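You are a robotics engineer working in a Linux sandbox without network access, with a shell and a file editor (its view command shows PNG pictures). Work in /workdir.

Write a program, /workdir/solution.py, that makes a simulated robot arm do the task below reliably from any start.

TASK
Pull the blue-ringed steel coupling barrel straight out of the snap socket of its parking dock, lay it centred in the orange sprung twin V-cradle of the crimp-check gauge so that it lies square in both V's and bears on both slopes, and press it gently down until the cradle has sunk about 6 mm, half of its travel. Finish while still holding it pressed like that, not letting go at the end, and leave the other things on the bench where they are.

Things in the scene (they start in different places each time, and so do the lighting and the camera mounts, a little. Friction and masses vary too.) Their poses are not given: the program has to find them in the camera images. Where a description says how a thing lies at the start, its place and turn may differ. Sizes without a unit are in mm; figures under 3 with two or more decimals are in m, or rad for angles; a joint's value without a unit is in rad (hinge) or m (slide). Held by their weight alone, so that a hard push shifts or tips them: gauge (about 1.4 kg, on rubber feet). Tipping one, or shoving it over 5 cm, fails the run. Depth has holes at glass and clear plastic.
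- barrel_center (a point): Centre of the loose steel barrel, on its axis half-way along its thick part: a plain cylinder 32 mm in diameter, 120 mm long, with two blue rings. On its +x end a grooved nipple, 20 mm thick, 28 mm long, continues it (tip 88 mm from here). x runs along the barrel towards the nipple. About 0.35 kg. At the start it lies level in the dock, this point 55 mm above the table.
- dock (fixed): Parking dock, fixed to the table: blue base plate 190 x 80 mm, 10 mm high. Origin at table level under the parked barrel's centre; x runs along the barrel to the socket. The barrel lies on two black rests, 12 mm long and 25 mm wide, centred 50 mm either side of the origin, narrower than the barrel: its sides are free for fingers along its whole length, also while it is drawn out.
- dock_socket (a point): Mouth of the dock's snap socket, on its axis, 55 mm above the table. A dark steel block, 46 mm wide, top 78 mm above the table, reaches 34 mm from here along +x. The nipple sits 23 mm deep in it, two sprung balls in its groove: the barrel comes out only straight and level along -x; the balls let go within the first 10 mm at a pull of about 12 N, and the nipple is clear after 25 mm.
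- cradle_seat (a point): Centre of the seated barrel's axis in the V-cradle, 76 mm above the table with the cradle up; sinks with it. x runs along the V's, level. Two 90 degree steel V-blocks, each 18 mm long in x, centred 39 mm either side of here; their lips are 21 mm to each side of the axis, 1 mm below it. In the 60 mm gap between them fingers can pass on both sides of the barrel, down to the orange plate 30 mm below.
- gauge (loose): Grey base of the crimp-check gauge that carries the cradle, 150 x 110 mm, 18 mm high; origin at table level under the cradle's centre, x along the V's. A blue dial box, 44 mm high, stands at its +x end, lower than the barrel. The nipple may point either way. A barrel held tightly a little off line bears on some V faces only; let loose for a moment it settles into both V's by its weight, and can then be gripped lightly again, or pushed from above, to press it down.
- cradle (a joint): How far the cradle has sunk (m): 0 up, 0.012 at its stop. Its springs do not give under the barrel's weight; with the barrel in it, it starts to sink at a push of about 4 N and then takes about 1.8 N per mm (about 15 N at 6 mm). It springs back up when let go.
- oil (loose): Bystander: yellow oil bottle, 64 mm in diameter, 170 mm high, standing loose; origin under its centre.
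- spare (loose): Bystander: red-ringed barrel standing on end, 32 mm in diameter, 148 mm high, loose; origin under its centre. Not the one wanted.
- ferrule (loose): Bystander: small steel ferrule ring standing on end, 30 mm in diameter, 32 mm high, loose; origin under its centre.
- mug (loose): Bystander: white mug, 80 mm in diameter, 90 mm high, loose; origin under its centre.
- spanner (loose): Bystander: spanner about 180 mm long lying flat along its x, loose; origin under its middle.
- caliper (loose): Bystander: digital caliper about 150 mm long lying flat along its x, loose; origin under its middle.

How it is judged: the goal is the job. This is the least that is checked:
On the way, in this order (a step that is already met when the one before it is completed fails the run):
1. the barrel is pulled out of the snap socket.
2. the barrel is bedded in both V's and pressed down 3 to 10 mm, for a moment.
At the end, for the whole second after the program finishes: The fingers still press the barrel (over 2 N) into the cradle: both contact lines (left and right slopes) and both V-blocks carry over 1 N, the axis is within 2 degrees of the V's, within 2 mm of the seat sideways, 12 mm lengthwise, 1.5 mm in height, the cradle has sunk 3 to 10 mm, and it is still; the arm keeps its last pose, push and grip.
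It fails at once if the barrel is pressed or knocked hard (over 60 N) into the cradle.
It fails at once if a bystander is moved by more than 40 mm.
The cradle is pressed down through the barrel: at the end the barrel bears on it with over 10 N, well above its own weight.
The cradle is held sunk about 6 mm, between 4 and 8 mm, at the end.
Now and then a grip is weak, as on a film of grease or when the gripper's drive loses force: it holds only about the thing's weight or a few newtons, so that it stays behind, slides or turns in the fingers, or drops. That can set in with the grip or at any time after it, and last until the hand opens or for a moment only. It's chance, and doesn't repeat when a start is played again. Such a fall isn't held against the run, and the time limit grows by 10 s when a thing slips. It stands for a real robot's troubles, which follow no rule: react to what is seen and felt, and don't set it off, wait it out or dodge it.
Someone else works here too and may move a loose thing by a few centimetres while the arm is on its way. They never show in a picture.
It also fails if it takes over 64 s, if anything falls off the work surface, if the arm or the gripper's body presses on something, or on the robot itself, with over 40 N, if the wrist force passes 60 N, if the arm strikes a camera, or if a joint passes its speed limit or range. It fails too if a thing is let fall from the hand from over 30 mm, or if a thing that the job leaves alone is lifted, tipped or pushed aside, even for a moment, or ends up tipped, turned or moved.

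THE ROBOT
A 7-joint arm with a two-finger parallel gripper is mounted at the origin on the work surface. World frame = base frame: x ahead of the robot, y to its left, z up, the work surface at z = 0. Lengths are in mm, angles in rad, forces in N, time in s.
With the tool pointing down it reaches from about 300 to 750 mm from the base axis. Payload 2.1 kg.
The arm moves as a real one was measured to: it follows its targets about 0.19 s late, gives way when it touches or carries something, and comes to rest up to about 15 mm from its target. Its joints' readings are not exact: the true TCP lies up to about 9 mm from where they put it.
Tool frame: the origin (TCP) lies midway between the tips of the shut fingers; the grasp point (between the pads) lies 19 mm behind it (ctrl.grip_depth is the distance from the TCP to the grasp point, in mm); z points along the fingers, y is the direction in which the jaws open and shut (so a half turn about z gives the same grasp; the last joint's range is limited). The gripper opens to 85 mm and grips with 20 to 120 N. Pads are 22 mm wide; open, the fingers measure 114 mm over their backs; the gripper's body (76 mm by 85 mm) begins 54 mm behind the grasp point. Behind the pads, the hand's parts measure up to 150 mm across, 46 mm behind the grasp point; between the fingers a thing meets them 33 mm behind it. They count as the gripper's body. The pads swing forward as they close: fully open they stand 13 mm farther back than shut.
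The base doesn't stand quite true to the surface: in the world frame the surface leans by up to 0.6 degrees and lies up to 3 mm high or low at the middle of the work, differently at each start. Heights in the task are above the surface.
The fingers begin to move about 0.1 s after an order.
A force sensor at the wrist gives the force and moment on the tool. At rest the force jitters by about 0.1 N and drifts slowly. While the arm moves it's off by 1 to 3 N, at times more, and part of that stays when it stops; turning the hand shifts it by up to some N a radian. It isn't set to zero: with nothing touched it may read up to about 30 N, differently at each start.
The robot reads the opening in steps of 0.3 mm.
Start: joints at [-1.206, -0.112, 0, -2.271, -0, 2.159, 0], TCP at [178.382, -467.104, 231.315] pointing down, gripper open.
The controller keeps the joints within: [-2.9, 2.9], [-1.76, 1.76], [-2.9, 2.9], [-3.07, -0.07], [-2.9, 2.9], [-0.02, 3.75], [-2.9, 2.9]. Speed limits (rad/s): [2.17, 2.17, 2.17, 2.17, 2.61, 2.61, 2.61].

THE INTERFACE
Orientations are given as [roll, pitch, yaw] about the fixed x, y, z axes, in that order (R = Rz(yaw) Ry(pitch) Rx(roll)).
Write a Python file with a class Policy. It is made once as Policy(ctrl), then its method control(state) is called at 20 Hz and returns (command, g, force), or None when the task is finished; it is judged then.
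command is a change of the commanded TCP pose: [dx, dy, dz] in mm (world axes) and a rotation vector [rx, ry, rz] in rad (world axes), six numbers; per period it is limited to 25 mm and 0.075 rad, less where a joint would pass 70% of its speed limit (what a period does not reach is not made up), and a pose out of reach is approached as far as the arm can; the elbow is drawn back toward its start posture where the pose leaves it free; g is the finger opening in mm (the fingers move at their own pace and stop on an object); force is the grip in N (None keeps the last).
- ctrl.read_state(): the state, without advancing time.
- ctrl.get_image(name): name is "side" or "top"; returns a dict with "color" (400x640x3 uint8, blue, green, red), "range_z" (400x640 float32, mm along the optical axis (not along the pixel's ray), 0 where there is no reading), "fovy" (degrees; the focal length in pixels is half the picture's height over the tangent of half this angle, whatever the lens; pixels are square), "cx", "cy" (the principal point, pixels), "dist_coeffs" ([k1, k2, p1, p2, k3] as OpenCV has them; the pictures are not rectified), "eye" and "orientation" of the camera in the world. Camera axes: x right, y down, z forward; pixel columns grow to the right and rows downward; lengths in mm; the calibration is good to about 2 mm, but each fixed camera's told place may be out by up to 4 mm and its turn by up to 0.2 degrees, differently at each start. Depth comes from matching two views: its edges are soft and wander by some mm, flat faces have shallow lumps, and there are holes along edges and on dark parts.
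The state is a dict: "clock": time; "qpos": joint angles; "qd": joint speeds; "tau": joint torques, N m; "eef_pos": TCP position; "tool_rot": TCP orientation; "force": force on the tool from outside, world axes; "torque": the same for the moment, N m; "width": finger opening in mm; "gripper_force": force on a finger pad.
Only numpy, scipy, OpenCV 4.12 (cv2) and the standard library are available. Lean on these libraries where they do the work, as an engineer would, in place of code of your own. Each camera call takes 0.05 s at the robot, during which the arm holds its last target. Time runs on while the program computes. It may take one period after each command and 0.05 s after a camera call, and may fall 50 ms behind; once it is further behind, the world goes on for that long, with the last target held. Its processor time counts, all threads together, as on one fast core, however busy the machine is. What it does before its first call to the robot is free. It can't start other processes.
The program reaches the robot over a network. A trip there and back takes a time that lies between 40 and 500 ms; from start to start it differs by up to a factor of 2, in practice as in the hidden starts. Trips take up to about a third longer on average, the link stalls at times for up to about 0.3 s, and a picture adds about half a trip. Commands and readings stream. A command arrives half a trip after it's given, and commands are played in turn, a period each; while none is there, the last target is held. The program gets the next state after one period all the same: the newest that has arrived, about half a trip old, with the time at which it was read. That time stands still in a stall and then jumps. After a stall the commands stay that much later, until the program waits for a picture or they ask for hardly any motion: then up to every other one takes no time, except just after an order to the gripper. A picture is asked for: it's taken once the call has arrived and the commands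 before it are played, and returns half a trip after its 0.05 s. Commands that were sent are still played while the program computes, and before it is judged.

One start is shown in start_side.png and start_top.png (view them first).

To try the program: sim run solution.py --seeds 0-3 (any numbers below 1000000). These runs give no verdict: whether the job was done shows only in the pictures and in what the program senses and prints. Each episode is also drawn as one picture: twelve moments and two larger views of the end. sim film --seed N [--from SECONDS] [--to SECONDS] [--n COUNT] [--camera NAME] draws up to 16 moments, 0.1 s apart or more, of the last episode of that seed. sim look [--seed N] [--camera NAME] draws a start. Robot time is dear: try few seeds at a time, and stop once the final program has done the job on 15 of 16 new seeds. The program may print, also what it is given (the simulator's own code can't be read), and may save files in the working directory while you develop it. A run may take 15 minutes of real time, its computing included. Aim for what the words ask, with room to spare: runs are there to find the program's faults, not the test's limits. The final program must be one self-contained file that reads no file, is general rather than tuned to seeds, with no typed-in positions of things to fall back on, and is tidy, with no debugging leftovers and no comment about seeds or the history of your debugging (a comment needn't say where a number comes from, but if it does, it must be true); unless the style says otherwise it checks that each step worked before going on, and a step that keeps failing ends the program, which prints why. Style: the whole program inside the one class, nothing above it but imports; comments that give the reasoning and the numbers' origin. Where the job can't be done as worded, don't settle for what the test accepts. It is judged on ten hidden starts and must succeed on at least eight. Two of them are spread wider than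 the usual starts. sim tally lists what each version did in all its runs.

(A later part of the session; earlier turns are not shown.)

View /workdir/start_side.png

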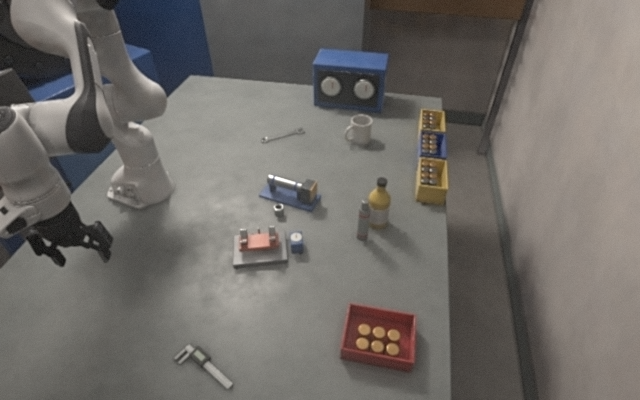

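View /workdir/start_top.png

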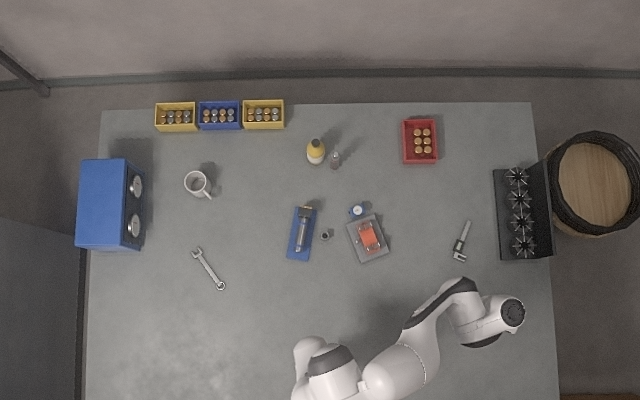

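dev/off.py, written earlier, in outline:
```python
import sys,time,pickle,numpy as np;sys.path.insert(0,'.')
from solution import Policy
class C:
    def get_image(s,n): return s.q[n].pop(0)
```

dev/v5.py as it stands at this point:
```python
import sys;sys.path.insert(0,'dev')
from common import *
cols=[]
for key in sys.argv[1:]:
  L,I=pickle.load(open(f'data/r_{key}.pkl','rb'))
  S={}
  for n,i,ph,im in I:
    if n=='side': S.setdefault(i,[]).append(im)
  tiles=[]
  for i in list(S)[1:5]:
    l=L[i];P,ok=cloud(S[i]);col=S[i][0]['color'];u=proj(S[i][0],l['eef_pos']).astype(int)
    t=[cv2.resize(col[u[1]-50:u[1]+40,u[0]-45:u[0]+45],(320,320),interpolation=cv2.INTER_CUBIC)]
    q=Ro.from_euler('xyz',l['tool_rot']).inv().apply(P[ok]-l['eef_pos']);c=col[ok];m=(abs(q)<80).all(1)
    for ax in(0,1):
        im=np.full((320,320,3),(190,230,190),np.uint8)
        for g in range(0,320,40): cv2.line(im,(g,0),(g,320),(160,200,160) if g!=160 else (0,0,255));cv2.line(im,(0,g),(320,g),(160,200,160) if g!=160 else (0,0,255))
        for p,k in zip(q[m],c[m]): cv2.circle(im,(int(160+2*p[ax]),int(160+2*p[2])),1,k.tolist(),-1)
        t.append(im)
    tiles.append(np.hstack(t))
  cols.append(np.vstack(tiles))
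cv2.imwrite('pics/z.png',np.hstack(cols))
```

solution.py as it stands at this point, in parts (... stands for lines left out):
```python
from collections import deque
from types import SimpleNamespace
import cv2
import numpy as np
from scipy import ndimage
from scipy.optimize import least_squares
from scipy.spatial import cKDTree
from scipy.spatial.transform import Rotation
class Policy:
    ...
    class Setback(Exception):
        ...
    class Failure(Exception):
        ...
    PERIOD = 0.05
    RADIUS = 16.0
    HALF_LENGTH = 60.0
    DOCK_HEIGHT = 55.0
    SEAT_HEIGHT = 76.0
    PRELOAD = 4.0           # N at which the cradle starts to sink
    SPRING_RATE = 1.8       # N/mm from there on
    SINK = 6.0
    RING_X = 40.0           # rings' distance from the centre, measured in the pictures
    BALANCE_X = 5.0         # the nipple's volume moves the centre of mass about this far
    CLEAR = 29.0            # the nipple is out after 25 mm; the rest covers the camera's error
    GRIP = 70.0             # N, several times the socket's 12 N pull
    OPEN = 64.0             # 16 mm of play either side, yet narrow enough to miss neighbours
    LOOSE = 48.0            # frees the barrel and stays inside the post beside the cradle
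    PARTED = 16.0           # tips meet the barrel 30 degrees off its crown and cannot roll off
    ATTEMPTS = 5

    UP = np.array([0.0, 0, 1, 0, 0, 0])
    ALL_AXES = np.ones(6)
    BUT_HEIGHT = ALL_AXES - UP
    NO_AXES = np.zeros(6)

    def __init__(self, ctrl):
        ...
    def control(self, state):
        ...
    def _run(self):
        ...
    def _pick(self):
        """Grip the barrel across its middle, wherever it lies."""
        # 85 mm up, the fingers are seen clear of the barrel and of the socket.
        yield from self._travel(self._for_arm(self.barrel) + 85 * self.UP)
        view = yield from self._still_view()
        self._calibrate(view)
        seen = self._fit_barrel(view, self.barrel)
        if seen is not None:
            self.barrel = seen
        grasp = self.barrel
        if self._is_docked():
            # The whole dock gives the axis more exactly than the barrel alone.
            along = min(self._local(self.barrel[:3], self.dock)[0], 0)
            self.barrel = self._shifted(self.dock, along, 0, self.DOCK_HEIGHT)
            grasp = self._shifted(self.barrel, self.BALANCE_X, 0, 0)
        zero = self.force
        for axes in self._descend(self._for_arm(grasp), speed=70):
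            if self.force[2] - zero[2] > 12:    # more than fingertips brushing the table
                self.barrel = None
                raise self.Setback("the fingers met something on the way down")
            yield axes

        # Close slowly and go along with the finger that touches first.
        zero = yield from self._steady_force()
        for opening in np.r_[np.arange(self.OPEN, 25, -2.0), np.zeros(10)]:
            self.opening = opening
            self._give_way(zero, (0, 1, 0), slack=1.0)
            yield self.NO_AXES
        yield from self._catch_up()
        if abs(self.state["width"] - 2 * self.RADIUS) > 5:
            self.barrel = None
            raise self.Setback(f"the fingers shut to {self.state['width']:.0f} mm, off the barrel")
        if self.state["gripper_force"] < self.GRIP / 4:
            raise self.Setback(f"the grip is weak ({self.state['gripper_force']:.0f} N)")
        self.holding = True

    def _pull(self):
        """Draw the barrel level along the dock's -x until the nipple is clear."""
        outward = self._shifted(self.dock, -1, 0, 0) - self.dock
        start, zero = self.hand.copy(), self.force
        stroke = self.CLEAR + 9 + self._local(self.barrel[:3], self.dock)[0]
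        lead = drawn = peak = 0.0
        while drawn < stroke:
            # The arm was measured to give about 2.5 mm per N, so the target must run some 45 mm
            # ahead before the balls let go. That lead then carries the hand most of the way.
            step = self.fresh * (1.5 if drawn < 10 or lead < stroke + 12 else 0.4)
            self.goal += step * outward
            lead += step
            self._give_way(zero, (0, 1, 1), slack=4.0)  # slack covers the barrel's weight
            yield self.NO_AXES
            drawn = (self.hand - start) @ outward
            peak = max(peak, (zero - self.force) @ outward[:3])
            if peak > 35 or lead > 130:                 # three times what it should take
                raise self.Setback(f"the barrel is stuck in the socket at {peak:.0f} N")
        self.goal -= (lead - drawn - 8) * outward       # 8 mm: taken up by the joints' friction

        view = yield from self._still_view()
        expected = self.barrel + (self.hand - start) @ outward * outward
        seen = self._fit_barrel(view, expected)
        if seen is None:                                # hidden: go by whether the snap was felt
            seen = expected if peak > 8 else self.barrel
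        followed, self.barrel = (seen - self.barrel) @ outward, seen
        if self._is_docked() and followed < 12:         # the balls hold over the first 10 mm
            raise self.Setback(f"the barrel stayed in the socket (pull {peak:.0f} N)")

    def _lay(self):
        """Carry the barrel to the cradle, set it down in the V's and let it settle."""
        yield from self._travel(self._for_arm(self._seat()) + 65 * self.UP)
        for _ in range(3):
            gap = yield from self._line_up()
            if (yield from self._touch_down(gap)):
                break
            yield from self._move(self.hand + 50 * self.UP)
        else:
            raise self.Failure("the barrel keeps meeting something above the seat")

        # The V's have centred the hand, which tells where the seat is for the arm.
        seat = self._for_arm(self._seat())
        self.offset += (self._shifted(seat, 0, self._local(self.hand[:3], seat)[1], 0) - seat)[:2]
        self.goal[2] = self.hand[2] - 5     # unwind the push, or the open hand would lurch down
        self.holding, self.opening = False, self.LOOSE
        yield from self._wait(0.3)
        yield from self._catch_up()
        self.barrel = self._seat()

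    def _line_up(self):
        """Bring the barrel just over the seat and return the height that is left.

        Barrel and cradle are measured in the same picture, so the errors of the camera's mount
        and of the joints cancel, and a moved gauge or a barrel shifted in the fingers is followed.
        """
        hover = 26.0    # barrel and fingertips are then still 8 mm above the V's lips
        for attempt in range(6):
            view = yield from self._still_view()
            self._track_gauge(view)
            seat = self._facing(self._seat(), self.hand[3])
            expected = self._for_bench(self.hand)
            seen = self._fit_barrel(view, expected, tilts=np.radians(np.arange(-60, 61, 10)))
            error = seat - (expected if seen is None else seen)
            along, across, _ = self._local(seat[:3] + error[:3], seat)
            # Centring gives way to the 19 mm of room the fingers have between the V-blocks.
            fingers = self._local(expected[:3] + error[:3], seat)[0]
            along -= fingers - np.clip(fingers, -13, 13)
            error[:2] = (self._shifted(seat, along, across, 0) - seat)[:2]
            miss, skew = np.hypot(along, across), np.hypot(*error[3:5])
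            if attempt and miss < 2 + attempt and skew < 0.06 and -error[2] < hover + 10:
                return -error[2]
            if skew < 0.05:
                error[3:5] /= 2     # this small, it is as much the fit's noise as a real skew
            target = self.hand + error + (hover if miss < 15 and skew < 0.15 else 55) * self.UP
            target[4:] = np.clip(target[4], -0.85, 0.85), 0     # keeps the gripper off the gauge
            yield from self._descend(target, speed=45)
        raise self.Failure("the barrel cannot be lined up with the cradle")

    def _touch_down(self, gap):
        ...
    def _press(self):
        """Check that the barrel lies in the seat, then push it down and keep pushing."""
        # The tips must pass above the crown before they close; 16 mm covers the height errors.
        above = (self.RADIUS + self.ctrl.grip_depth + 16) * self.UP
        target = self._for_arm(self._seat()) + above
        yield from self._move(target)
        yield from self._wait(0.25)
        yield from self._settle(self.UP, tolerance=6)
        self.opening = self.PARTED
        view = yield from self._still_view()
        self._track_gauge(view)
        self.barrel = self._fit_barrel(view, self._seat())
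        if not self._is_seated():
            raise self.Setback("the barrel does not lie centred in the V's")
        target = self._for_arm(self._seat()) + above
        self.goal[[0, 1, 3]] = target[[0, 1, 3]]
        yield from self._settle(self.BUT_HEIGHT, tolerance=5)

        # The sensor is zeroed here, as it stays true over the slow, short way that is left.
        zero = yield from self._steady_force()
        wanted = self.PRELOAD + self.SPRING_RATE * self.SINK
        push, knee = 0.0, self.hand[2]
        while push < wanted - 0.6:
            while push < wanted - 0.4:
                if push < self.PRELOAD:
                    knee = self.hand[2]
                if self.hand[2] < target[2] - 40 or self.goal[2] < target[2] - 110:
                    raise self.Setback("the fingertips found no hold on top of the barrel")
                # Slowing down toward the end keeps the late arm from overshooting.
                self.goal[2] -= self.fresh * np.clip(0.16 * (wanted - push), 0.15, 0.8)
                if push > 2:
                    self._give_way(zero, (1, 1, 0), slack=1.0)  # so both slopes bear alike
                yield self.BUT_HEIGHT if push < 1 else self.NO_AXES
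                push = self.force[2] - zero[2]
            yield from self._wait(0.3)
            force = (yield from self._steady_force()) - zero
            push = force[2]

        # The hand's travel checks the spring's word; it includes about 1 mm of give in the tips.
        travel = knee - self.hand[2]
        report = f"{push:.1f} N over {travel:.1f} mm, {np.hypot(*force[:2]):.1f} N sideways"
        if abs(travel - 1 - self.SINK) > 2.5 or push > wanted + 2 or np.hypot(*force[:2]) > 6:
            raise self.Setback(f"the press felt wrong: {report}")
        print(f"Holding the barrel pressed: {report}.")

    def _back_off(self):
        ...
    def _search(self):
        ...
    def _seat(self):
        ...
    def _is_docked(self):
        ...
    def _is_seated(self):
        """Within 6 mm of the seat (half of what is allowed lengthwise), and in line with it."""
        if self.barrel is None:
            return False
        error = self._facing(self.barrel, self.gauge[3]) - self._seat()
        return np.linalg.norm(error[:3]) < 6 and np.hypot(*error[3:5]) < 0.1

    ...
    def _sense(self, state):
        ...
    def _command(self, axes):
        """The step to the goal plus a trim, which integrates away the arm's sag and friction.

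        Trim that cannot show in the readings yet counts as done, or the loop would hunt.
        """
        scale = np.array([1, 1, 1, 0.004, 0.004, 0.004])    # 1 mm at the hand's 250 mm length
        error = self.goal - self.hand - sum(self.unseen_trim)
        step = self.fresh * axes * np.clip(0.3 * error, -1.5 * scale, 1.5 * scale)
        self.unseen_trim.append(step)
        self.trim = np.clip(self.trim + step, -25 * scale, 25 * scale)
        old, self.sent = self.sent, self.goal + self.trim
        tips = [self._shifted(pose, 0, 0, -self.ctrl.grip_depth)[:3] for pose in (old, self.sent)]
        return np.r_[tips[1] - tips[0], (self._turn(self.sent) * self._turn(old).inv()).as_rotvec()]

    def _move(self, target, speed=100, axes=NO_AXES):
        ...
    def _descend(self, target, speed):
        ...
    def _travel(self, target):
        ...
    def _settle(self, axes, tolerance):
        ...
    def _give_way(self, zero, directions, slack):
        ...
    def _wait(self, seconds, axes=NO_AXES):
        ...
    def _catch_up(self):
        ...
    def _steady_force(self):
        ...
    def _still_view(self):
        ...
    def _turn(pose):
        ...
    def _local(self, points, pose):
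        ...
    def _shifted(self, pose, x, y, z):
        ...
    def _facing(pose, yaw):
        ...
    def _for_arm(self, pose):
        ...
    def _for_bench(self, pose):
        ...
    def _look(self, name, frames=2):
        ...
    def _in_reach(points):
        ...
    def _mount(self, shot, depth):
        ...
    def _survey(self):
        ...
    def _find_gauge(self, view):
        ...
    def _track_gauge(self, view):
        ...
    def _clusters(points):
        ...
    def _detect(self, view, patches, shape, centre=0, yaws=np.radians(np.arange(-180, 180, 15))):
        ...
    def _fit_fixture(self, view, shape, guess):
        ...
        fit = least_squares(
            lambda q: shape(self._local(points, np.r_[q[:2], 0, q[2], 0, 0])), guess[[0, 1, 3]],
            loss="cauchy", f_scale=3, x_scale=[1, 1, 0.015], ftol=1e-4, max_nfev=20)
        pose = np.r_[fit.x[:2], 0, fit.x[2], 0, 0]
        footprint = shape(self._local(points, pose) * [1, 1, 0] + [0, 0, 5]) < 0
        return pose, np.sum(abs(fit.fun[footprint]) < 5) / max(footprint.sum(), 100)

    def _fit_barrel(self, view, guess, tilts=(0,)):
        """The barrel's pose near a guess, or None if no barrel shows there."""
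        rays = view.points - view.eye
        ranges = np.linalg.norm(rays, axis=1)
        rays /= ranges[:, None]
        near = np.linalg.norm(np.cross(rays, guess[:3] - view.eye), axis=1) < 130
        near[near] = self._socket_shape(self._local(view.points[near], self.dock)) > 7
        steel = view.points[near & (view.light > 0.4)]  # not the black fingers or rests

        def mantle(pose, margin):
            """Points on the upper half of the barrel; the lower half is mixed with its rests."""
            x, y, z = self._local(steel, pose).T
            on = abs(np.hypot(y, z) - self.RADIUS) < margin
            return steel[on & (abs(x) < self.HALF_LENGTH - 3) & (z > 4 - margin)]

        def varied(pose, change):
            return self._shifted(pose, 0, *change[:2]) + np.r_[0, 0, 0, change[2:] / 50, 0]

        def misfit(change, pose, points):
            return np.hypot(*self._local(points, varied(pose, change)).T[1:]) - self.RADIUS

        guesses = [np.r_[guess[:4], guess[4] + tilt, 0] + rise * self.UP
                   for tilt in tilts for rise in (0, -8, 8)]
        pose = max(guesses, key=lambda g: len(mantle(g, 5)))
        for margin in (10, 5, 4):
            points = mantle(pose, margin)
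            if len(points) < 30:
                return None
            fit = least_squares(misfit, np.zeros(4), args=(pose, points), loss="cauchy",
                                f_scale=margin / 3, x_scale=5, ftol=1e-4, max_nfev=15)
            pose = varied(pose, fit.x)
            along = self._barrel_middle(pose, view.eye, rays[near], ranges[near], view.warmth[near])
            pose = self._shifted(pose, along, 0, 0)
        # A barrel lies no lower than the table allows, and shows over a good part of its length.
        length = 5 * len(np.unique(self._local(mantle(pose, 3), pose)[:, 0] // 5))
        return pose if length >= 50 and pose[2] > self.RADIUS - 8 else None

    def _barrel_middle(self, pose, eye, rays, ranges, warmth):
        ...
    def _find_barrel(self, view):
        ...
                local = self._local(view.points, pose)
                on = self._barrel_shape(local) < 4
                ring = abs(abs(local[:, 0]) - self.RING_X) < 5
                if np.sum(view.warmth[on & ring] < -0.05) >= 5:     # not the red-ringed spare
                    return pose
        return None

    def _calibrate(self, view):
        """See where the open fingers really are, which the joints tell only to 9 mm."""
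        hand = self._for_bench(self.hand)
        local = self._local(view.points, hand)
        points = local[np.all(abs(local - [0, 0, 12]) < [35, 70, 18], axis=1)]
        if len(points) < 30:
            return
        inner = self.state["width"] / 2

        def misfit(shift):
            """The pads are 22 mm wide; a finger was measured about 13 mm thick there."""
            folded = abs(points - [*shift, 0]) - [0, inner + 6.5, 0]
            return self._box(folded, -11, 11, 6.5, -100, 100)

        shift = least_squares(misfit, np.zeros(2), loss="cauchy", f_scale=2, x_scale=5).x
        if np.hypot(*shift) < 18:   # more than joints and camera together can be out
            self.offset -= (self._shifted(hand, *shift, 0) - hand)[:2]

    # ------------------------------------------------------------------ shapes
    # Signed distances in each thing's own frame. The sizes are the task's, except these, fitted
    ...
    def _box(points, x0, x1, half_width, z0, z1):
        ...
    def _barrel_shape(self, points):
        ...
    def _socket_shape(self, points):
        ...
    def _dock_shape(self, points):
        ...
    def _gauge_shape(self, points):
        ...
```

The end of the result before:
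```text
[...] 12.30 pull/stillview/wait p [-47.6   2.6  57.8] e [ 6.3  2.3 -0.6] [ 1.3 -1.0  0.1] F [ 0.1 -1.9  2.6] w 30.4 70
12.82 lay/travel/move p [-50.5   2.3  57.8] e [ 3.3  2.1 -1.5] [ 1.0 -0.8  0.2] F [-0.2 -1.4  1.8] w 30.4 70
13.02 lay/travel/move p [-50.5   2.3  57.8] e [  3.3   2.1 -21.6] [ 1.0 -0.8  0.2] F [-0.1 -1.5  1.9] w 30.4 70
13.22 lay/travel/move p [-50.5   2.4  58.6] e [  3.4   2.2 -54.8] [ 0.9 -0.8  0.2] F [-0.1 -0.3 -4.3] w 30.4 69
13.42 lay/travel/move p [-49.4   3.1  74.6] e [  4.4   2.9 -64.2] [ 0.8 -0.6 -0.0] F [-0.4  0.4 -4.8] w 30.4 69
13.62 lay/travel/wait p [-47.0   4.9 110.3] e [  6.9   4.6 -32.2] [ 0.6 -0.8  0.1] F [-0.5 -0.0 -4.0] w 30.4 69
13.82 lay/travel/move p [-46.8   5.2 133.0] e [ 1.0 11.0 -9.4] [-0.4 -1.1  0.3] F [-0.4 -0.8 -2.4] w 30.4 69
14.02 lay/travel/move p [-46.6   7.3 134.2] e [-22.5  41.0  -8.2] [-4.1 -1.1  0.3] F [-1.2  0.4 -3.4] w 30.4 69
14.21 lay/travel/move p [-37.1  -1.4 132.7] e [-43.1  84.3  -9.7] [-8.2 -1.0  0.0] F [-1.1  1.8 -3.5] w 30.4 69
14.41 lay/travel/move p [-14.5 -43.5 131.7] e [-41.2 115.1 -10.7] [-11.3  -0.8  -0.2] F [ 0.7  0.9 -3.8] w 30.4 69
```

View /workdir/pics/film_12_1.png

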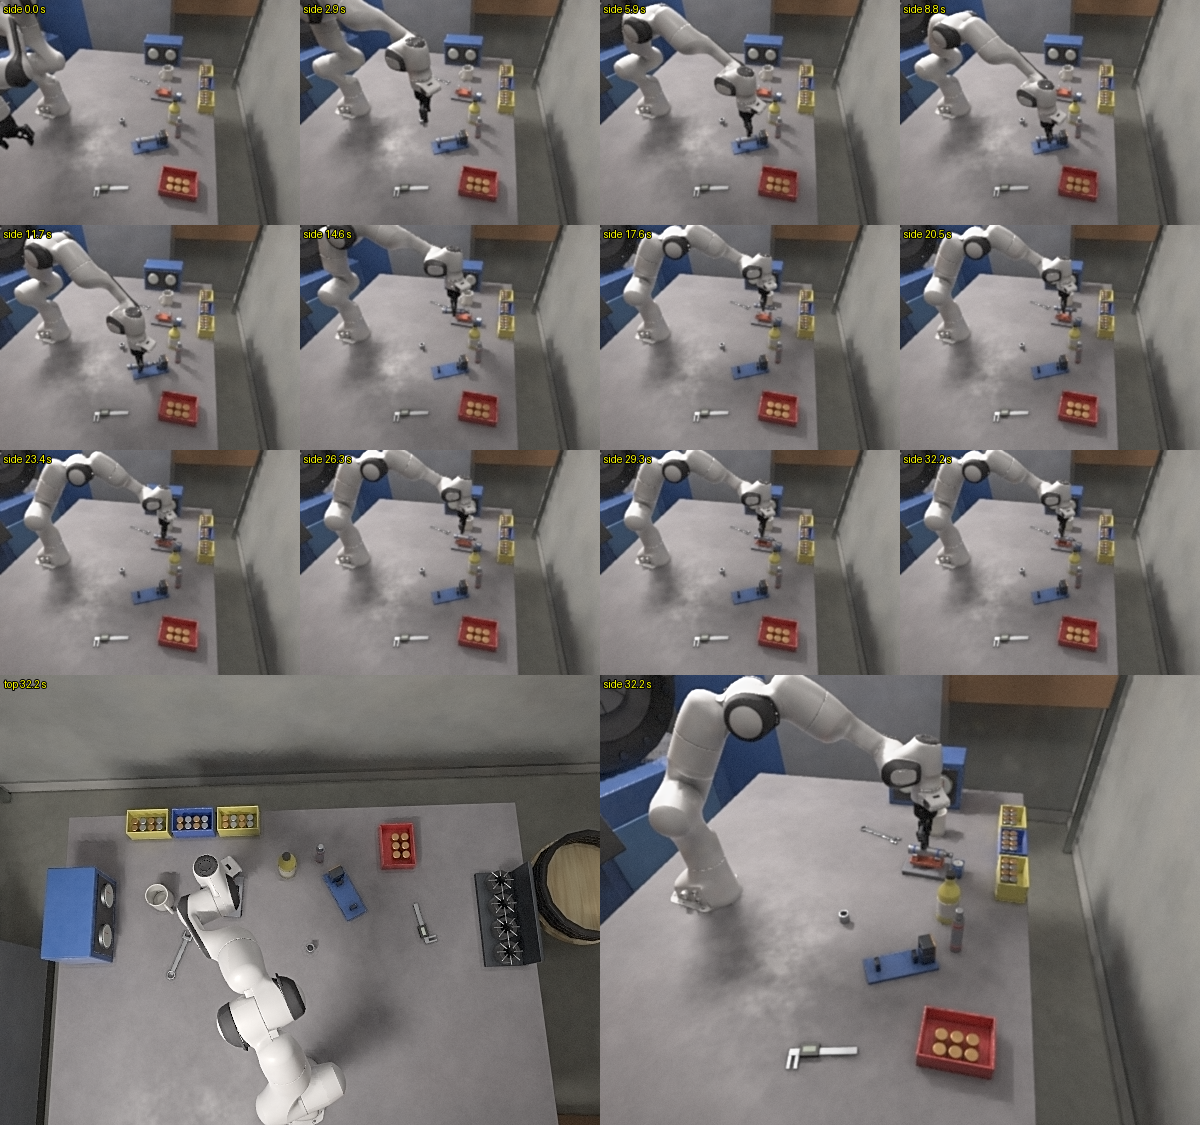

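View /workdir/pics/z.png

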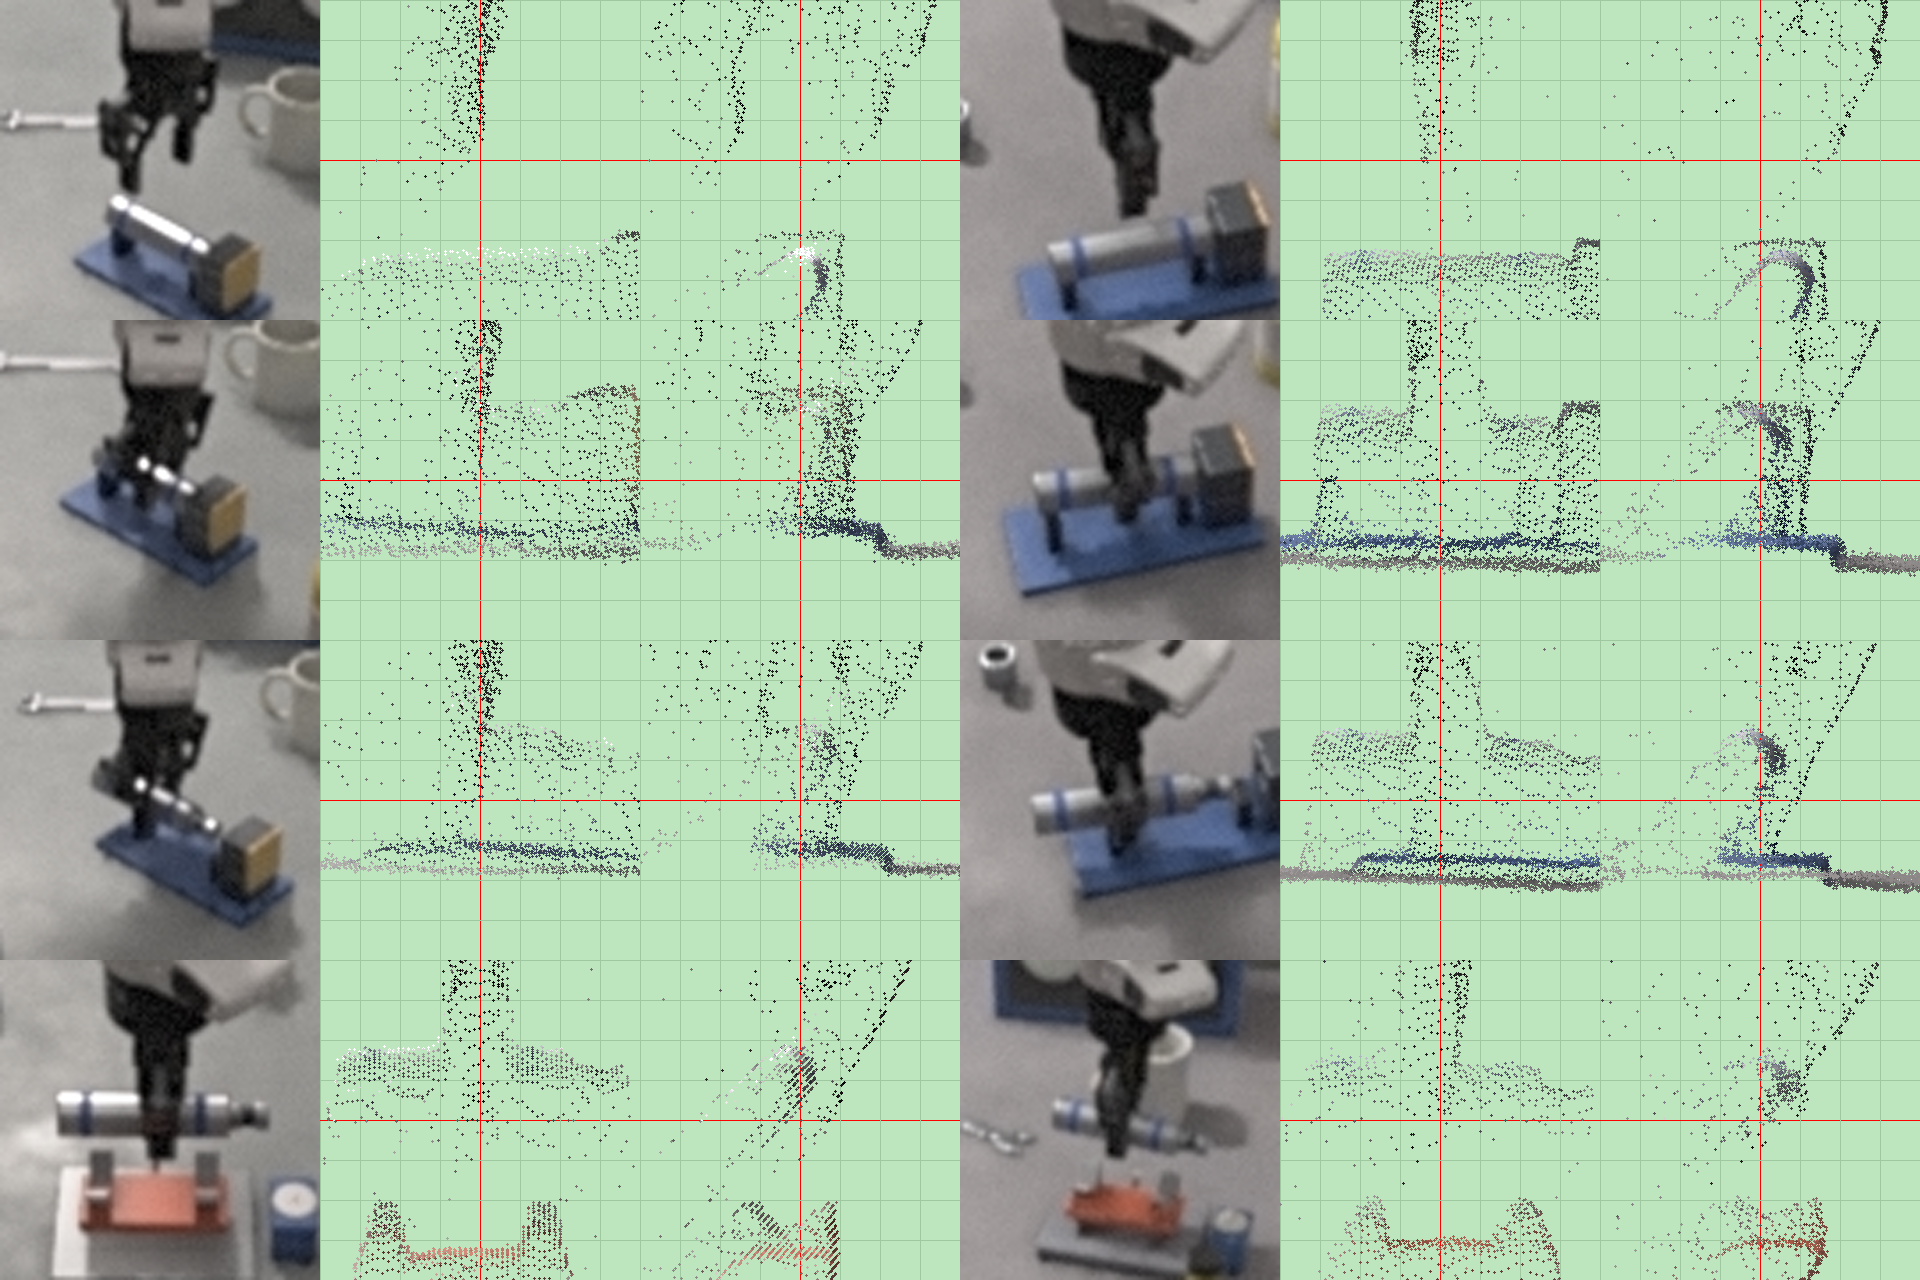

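```bash
cd /workdir; python3 - <<'E'
s=open('solution.py').read()
def r(a,b):
    global s
    assert s.count(a)==1,a
    s=s.replace(a,b)
a=s.index("        points = local[np.all(abs(local - [0, 0, 12])");b=s.index("        shift = least_squares(misfit, np.zeros(2)")
s=s[:b].replace(s[a:b],'''        side = np.sign(self._local(view.eye, hand)[1])      # the far finger is often hidden
        inner = self.state["width"] / 2
        points = local[np.all(abs(local - [0, side * (inner + 12), 12]) < [35, 30, 18], axis=1)]
        if len(points) < 25:
            return

        def misfit(shift):
            """The finger is a wedge 22 mm wide; its back was measured in depth pictures."""
            x, y, z = (points - [*shift, 0]).T
            return np.maximum(abs(x) - 11, side * y - (inner + 8 + 0.38 * z))

''')+s[b:]
r('''    def _fit_barrel(self, view, guess, tilts=(0,)):
        """The barrel's pose near a guess, or None if no barrel shows there."""
''','''    def _fit_barrel(self, view, guess, free=(1, 1), tilts=(0,)):
        """The barrel's pose near a guess, or None if no barrel shows there.

        free says whether yaw and pitch are fitted; tilts are changes of pitch to start from.
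        """
''')
r("change[2:] / 50, 0]","change[2:] * free / 50, 0]")
r("""            return np.hypot(*self._local(points, varied(pose, change)).T[1:]) - self.RADIUS
""","""            _, y, z = self._local(points, varied(pose, change)).T
            return np.r_[np.hypot(y, z) - self.RADIUS, 0.05 * change]   # stay put when in doubt
""")
r("seen = self._fit_barrel(view, expected)\n","seen = self._fit_barrel(view, expected, free=(0, 0))\n")
r("""            seen = self._fit_barrel(view, expected, tilts=np.radians(np.arange(-60, 61, 10)))
""","""            # The pads fix the barrel's yaw, but it may have swung up or down between them.
            seen = self._fit_barrel(view, expected, free=(0, 1), tilts=np.linspace(-1.2, 1.2, 17))
""")
r("""            if skew < 0.05:
                error[3:5] /= 2     # this small, it is as much the fit's noise as a real skew
""","""            if abs(error[4]) < 0.06:
                error[4] /= 2       # this small, it is as much the fit's noise as a real tilt
""")
r("""        return np.linalg.norm(error[:3]) < 6 and np.hypot(*error[3:5]) < 0.1
""","""        near = np.all(abs(self._local(self.barrel[:3], self._seat())) < 6)
        return near and np.hypot(*error[3:5]) < 0.13
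""")
r("self.goal + self.trim\n","self.goal + self.trim + self.holding * self.SAG * self.UP\n")
r("    ATTEMPTS = 5\n","    SAG = 8.0               # the arm was measured to give about 2.5 mm/N; the barrel weighs 3.4 N\n    ATTEMPTS = 5\n")
r("""            # The arm was measured to give about 2.5 mm per N, so the target must run some 45 mm
            # ahead before the balls let go. That lead then carries the hand most of the way.
""","""            # The arm is so soft that the target must run some 45 mm ahead before the balls let
            # go. That lead then carries the hand most of the way.
""")
r("self.goal[2] = self.hand[2] - 5     # unwind","self.goal[2] = self.hand[2]     # unwind")
open('solution.py','w').write(s)
E
cat > dev/off2.py <<'E'
import sys;sys.path.insert(0,'dev')
from off import *
for key in sys.argv[1:]:
  L,I=pickle.load(open(f'data/r_{key}.pkl','rb'));c=C();c.q={n:[i[3] for i in I if i[0]==n and 'catch' not in i[2]] for n in('top','side')};p=Policy(c);p._survey();print(key)
  g=[l for l in L if 'pull' in l['ph']][0]['hand']
  for i in [i for i in I if i[0]=='side' and 'catch' not in i[2]][2:-3:2]:
    p._sense(L[min(i[1]+1,len(L)-1)]);v=p._look('side')
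    if 'pick' in i[2]: o=p.offset.copy();a=rel(p,p.barrel,p._for_bench(g));p._calibrate(v);print(' offset',o,p.offset,'barrel in hand at grip',a,rel(p,p.barrel,p._for_bench(g)))
    if 'pull' in i[2]: d=p._local(p.hand[:3],g)[0];print(' pull %.1f'%d,rel(p,p._fit_barrel(v,p._shifted(p.barrel,d,0,0),free=(0,0)),p.barrel))
    if 'line' in i[2]: h=p._for_bench(p.hand);print(' line',rel(p,p._fit_barrel(v,h,free=(0,1),tilts=np.linspace(-1.2,1.2,17)),h))
E
python3 dev/off2.py 02341679 02337000
```

```text
02341679
02337000
```

```bash
cd /workdir; python3 - <<'E'
s=open('dev/off2.py').read()
s=s.replace("c=C();c.q","I=[(n,i,'catch' if sum(j[1]==i for j in I)==1 else L[min(i,len(L)-1)]['ph'],im) for n,i,_,im in I];c=C();c.q")
open('dev/off2.py','w').write(s)
E
python3 dev/off2.py 02341679 02337000
```

```text
02341679
 offset [ 2.2 -0.1] [ 2.  -2.8] barrel in hand at grip [-15.2   1.    1.5  -0.    0.1] [-14.2  -1.5   1.5  -0.    0.1]
 pull -49.3 [-49.3   0.5  -0.4   0.    0. ]
 line [-13.5   3.2   0.1   0.    0.1]
 line [-13.    3.4  -1.6   0.    0.2]
 line [-13.    2.8  -1.8   0.    0.2]
02337000
 offset [-2.   4.9] [-0.9  2.3] barrel in hand at grip [-4.3  5.6 -3.   0.6  0.5] [-4.4  2.7 -3.1  0.6  0.5]
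 pull -46.3 [-46.8   0.3  -0.9   0.    0. ]
 line [-7.9  3.4 -3.5  0.  -0.1]
 line [-7.3  3.5 -2.9  0.  -0.2]
```

```bash
cd /workdir; cat > dev/off3.py <<'E'
import sys;sys.path.insert(0,'dev')
from off import *
from scipy.optimize import least_squares
for key in sys.argv[1:]:
  L,I=pickle.load(open(f'data/r_{key}.pkl','rb'));I=[(n,i,'catch' if sum(j[1]==i for j in I)==1 else L[min(i,len(L)-1)]['ph'],im) for n,i,_,im in I];c=C();c.q={n:[i[3] for i in I if i[0]==n and 'catch' not in i[2]] for n in('top','side')};p=Policy(c);p._survey();print(key)
  for i in [i for i in I if i[0]=='side' and 'catch' not in i[2]][2:-3:2]:
    p._sense(L[min(i[1]+1,len(L)-1)]);v=p._look('side');h=p._for_bench(p.hand);l=p._local(v.points,h);o=[]
    for z0,z1,R in((118,146,37.5),(200,228,44)):
        q=l[(l[:,2]>z0)&(l[:,2]<z1)&(np.hypot(l[:,0],l[:,1])<R+16)][:,:2]
        o+=[len(q),least_squares(lambda s:np.linalg.norm(q-s,axis=1)-R,[0,0],loss='cauchy',f_scale=2,x_scale=5).x,least_squares(lambda s:np.linalg.norm(q-s[:2],axis=1)-s[2],[0,0,R],loss='cauchy',f_scale=2,x_scale=5).x[2:]]
    e=np.sign(p._local(v.eye,h));inner=p.state['width']/2
    q=l[np.all(abs(l-[0,e[1]*(inner+12),12])<[35,30,18],axis=1)&(v.light<.45)]
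    def mf(s):
        x,y,z=((q-[*s,0])*e).T;return np.r_[np.maximum(x-11,y-inner-8-.38*z),np.minimum(x+11,0)]
    o+=['finger',len(q),least_squares(mf,[0,0],loss='cauchy',f_scale=2,x_scale=5).x]
    print(i[2][:12],*o,'barrel',rel(p,p._fit_barrel(v,h,free=(0,0)),h)[:2] if p.state['width']<33 and 'press' not in i[2] else '')
E
python3 dev/off3.py 02341679 02337000
```

```text
02341679
_pick/_still 110 [-1.1  1.4] [37.1] 256 [-2.  -1.1] [42.6] finger 39 [-8.8  1.3] barrel 
_pull/_still 79 [-4.  -0.3] [35.7] 212 [-4.5 -0.7] [43.9] finger 38 [-6.  -2.7] barrel [-15.   -0.6]
_lay/_line_u 211 [1.6 2.6] [37.6] 496 [1.2 3.8] [42.5] finger 48 [ 0.4 -5.6] barrel [-13.    5.7]
_lay/_line_u 187 [3.5 3.5] [37.9] 440 [1.  4.2] [42.8] finger 38 [ 4.7 -0.6] barrel [-12.    5.9]
_lay/_line_u 183 [3.1 3.1] [37.6] 444 [1.4 4.2] [43.5] finger 34 [ 2.7 -2.7] barrel [-12.    5.2]
_press/_stil 228 [2.  3.8] [38.] 505 [1.5 4.4] [42.2] finger 30 [ -3.9 -12. ] barrel 
02337000
_pick/_still 251 [2.4 7.7] [37.1] 454 [1. 9.] [43.1] finger 25 [3.5 2.8] barrel 
_pull/_still 186 [1.2 7.4] [39.8] 409 [0.2 8.8] [41.5] finger 34 [-3.   0.2] barrel [-4.7  9.8]
_lay/_line_u 130 [-2.6  6.3] [34.8] 228 [-3.4  5.4] [42.6] finger 42 [-8.8  4.9] barrel [-8.9  5.3]
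_lay/_line_u 138 [-2.5  6.2] [41.8] 227 [-3.5  5.8] [45.5] finger 42 [-7.3  0.6] barrel [-8.3  6. ]
_press/_stil 134 [-2.3  5.2] [40.1] 240 [-3.1  5.4] [41.8] finger 48 [-7.6 -6.2] barrel
```

```bash
cd /workdir; python3 - <<'E'
s=open('solution.py').read()
def r(a,b):
    global s
    assert s.count(a)==1,a
    s=s.replace(a,b)
a=s.index("    def _calibrate");b=s.index("        if np.hypot(*shift) < 18")
s=s[:a]+'''    def _calibrate(self, view):
        """See where the hand really is, which the joints tell only to 9 mm.

        The fingers are too thin for the depth camera. The gripper's base shows well: in the
        pictures it is a cylinder 75 mm across, from 118 to 146 mm above the grasp point.
        """
        hand = self._for_bench(self.hand)
        x, y, z = self._local(view.points, hand).T
        points = np.c_[x, y][(z > 118) & (z < 146) & (np.hypot(x, y) < 55)]
        if len(points) < 40:
            return
        shift = least_squares(lambda centre: np.linalg.norm(points - centre, axis=1) - 37.5,
                              np.zeros(2), loss="cauchy", f_scale=2, x_scale=5).x
'''+s[b:]
r("""            self._track_gauge(view)
            seat = self._facing""","""            self._track_gauge(view)
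            self._calibrate(view)
            seat = self._facing""")
r("        # 85 mm up, the fingers are seen clear of the barrel and of the socket.\n","        # From 85 mm up the fingers hide none of the barrel.\n")
open('solution.py','w').write(s)
E
cat solution.py dev/wrap.py > dev/t.py; sim run dev/t.py --seeds 2-7 | grep -v drawn
```

```text
seed 2: ran (40.93 s, 0.26 s of it while the program computed)
  peaks (forces smoothed over 0.04 s; joint_speed as a share of its limit): {'wrist_N': 17.39, 'joint_speed': 0.36}; upsets: ['gauge was moved 19 mm at 16.5 s']
  printed:
      5.8 _pick [0.5, -1.0, 0.7, -2.3, 0.3] in hand [2.7, 1.6, -79.0, -2.7, -0.3] off [ 0.8 -4.1]
      12.6 _pull [-52.3, -1.3, 0.2, 0.0, 0.0] in hand [-6.0, -2.4, 1.4, -0.2, 0.5] off [ 0.8 -4.1]
      GAUGE MOVED [18.8, -1.0, 0.0, -0.0, 0.0]
      17.8 _line_up [-24.7, 9.5, 63.0, -0.5, 6.1] in hand [-13.4, 6.3, 1.1, 0.0, 5.0] off [-6.6  3.6]
      21.1 _line_up [20.0, 0.8, 53.8, 0.1, 3.1] in hand [1.2, 11.6, 1.2, 0.0, 8.2] off [-9.5 10. ]
      24.0 _line_up [-21.0, -2.1, 56.5, 0.2, -2.0] in hand [-15.6, 4.8, 3.8, 0.0, 5.1] off [-7.   3.5]
      26.9 _line_up [-4.0, 2.0, 51.5, -0.2, -3.3] in hand [-15.9, 6.3, 1.1, 0.0, 2.3] off [-7.   3.5]
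      29.5 _line_up [-3.1, 1.8, 27.1, -0.3, -2.1] in hand [-11.4, 8.2, 0.7, 0.0, 1.5] off [-4.4  2.2]
      34.1 _press [-2.0, -1.1, 0.7, -0.9, 0.7] in hand [-16.2, -1.8, -48.4, -1.1, 2.9] off [-7.9 -5.3]
    Holding the barrel pressed: 15.2 N over 7.0 mm, 3.0 N sideways.
      39.0 control [-0.0, -0.4, -5.5, -0.8, 1.6] in hand [3.5, 0.7, -36.8, -1.0, 1.6] off [-7.9 -5.3]
      dock [525. 276. -23.] gauge [ 664. -183.  -25.]
    log 02253425
seed 3: ran (52.93 s, 0.3 s of it while the program computed)
  peaks (forces smoothed over 0.04 s; joint_speed as a share of its limit): {'wrist_N': 18.6, 'joint_speed': 0.49}; upsets: ['gauge was moved 25 mm at 32.4 s']
  printed:
      4.4 _pick [0.5, -0.3, -0.4, -0.8, 0.7] in hand [1.5, -5.3, -83.6, -1.1, 0.2] off [-1.9 -4.3]
      11.5 _pull [-1.2, -0.0, -0.1, 0.0, 0.0] in hand [32.5, 1.2, -7.4, -0.2, 0.9] off [-1.9 -4.3]
    At 11.5 s the barrel stayed in the socket (pull 8 N).
      14.3 _pick [-0.7, 0.6, 0.5, -1.5, 1.3] in hand [-2.4, 8.6, -84.1, -2.2, 2.4] off [-0.4 -5.2]
      21.7 _pull [-0.9, 0.3, -0.2, 0.0, 0.0] in hand [33.9, -0.4, -6.4, -0.2, 0.5] off [-0.4 -5.2]
    At 21.7 s the barrel stayed in the socket (pull 3 N).
      24.4 _pick [-0.4, 0.2, 0.1, -1.4, 0.0] in hand [-2.5, 3.3, -85.0, -2.5, 1.6] off [-1.5 -5.3]
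      30.6 _pull [-45.7, -0.1, 0.2, 0.0, 0.0] in hand [-6.9, -0.2, -0.2, 1.1, 0.6] off [-1.5 -5.3]
      GAUGE MOVED [-20.2, 16.1, 0.0, 0.0, 0.0]
      33.8 _line_up [17.4, -20.6, 62.7, -0.3, 7.9] in hand [-5.6, -2.2, 0.5, 0.0, 8.1] off [-0. -3.]
      36.2 _line_up [17.4, 0.4, 54.2, 0.2, 3.6] in hand [11.4, 0.2, -1.4, 0.0, 12.4] off [ 0.8 -0.5]
      39.0 _line_up [-13.4, -1.5, 55.5, -0.4, -6.6] in hand [-3.6, -1.8, -0.0, 0.0, 6.2] off [ 0.6 -2. ]
      42.1 _line_up [2.0, 1.6, 22.4, -0.1, -2.5] in hand [0.2, -1.1, -3.8, 0.0, 3.1] off [ 2.9 -3.7]
      46.0 _press [0.5, -2.0, -1.8, 0.7, 0.3] in hand [-11.7, -6.1, -54.4, 1.7, 3.4] off [ 2.5 -4.9]
    Holding the barrel pressed: 14.8 N over 8.3 mm, 3.3 N sideways.
      51.1 control [2.0, -1.5, -7.9, 1.8, -1.0] in hand [3.8, -2.1, -39.1, 1.7, -1.1] off [ 2.5 -4.9]
      dock [ 452. -125.    5.] gauge [550. 275. -20.]
    log 02239418
seed 4: ran (34.41 s, 0.34 s of it while the program computed)
  peaks (forces smoothed over 0.04 s; joint_speed as a share of its limit): {'wrist_N': 17.22, 'joint_speed': 0.37}
  printed:
      5.8 _pick [1.5, -0.4, -0.3, 1.1, 1.2] in hand [6.4, 11.3, -79.9, 0.7, 0.5] off [3.9 4.3]
      12.2 _pull [-46.6, 0.6, -1.1, 0.0, 0.0] in hand [-4.6, 0.7, 1.4, 0.1, 1.1] off [3.9 4.3]
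      15.8 _line_up [18.8, 11.3, 65.8, -0.8, 8.0] in hand [17.9, 5.2, 1.4, 0.0, 8.9] off [3.9 4.3]
      18.8 _line_up [0.4, 0.1, 57.7, 0.5, 0.8] in hand [14.3, 2.2, 2.7, 0.0, 9.8] off [3.2 2.3]
      20.8 _line_up [-14.5, 1.2, 22.9, -0.0, -4.3] in hand [-2.0, 3.4, 2.7, 0.0, 5.0] off [4.  2.1]
      23.6 _line_up [-3.1, 0.8, 24.0, -0.1, -3.3] in hand [-4.6, 3.6, 1.6, 0.0, 1.4] off [4.  2.1]
      27.9 _press [-3.5, -0.7, 2.1, 0.5, 3.9] in hand [-15.6, -0.9, -48.2, 0.4, 6.1] off [ 2.1 -3.6]
    Holding the barrel pressed: 15.1 N over 6.9 mm, 3.2 N sideways.
      32.5 control [-4.0, -0.6, -6.1, 1.3, 1.4] in hand [-1.9, -0.1, -37.8, 1.3, 1.8] off [ 2.1 -3.6]
      dock [529. 245. -24.] gauge [ 488. -222.  -19.]
    log 02300542
seed 5: ran (31.11 s, 0.23 s of it while the program computed)
  peaks (forces smoothed over 0.04 s; joint_speed as a share of its limit): {'wrist_N': 17.34, 'joint_speed': 0.42}
  printed:
      4.4 _pick [0.5, -0.7, -0.3, -0.9, 0.2] in hand [-3.3, 0.3, -80.6, -0.3, -0.6] off [-6.6  5.7]
      10.9 _pull [-43.8, 0.3, -0.1, 0.0, 0.0] in hand [-2.3, 6.0, 0.7, -0.4, 1.0] off [-6.6  5.7]
      14.3 _line_up [0.5, -5.0, 65.3, 0.3, 4.8] in hand [11.4, -0.5, 0.6, 0.0, 5.4] off [4.4 1.1]
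      17.4 _line_up [-1.8, -3.4, 25.3, 0.2, -3.2] in hand [10.0, -2.1, -0.8, 0.0, 2.4] off [3.8 1.6]
      20.2 _line_up [2.0, 1.7, 24.5, -0.0, -1.1] in hand [11.0, -3.3, 0.1, 0.0, 2.9] off [3.8 0.8]
      24.6 _press [-0.5, -1.3, -0.7, -1.5, 0.5] in hand [-8.5, -5.9, -50.4, -1.6, 2.5] off [ 3.4 -0. ]
    Holding the barrel pressed: 15.1 N over 7.5 mm, 3.4 N sideways.
      29.1 control [2.5, -0.4, -7.2, -0.7, -0.2] in hand [3.5, -0.4, -37.1, -0.8, -0.1] off [ 3.4 -0. ]
      dock [ 563. -226.  -12.] gauge [519. 187. -26.]
    log 02280735
seed 6: ran (28.9 s, 0.22 s of it while the program computed)
  peaks (forces smoothed over 0.04 s; joint_speed as a share of its limit): {'wrist_N': 18.05, 'joint_speed': 0.31}
  printed:
      5.7 _pick [0.0, -1.2, -1.2, 1.7, -0.2] in hand [7.1, -1.1, -82.5, 1.3, -1.2] off [ 0.6 -5.3]
      12.2 _pull [-45.6, -1.5, -0.5, 0.0, 0.0] in hand [-6.0, -2.6, -1.0, -0.4, 1.6] off [ 0.6 -5.3]
      15.2 _line_up [-3.7, -1.2, 63.7, 0.1, 4.2] in hand [-10.6, 1.8, 0.2, 0.0, 5.1] off [-3.  -1.7]
      17.1 _line_up [-0.7, 0.3, 26.4, -0.4, 0.1] in hand [-10.9, -0.2, 1.5, 0.0, 6.0] off [-3.4 -2.5]
      21.7 _press [1.0, -0.0, 0.7, 1.6, 0.4] in hand [-12.9, -0.1, -48.3, 0.9, 2.4] off [-3.9 -5.8]
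    Holding the barrel pressed: 15.2 N over 7.1 mm, 3.1 N sideways.
      26.9 control [2.5, 0.4, -5.0, 0.4, 1.0] in hand [4.8, 1.3, -37.5, 0.5, 2.0] off [-3.9 -5.8]
      dock [530. 143.  -7.] gauge [497. -95. -10.]
    log 02685388
seed 7: ran (39.28 s, 0.23 s of it while the program computed)
  peaks (forces smoothed over 0.04 s; joint_speed as a share of its limit): {'wrist_N': 17.12, 'joint_speed': 0.35}
  printed:
      3.8 _pick [-0.0, 0.0, -0.2, -1.3, 1.7] in hand [3.8, -3.2, -82.5, -1.5, 0.9] off [0.8 0.7]
      10.0 _pull [-2.1, 0.1, -0.5, 0.0, 0.0] in hand [30.8, 1.3, -5.5, 0.0, 0.6] off [0.8 0.7]
    At 10.0 s the barrel stayed in the socket (pull 5 N).
      12.7 _pick [-0.6, 0.2, -0.9, -1.9, 1.4] in hand [-5.5, 10.2, -82.8, -1.5, 2.9] off [1.  2.2]
      20.3 _pull [-43.6, 0.4, -0.6, 0.0, 0.0] in hand [-6.2, 2.4, 0.8, -0.1, 1.2] off [1.  2.2]
      24.1 _line_up [-10.0, 1.9, 62.7, -0.2, 2.0] in hand [-5.0, 1.1, -1.4, 0.0, 3.3] off [5.8 1.6]
      25.9 _line_up [4.6, -0.3, 25.9, 0.0, -3.5] in hand [-4.0, 0.0, -1.7, 0.0, -1.0] off [6.3 1. ]
      28.6 _line_up [2.1, -0.2, 23.5, -0.4, 1.3] in hand [-4.5, 0.3, -3.1, 0.0, -0.0] off [4.9 1.5]
      32.9 _press [-1.5, -1.0, -0.3, 1.4, -2.1] in hand [-10.9, -2.2, -44.7, 1.0, -0.5] off [5.2 0.7]
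    Holding the barrel pressed: 14.6 N over 6.9 mm, 1.8 N sideways.
      37.5 control [-1.0, -1.5, -6.4, 1.9, -0.5] in hand [-0.4, -0.1, -39.2, 1.8, -0.3] off [5.2 0.7]
      dock [ 454. -221.  -16.] gauge [567. 321.  19.]
    log 02078037
6 run
```

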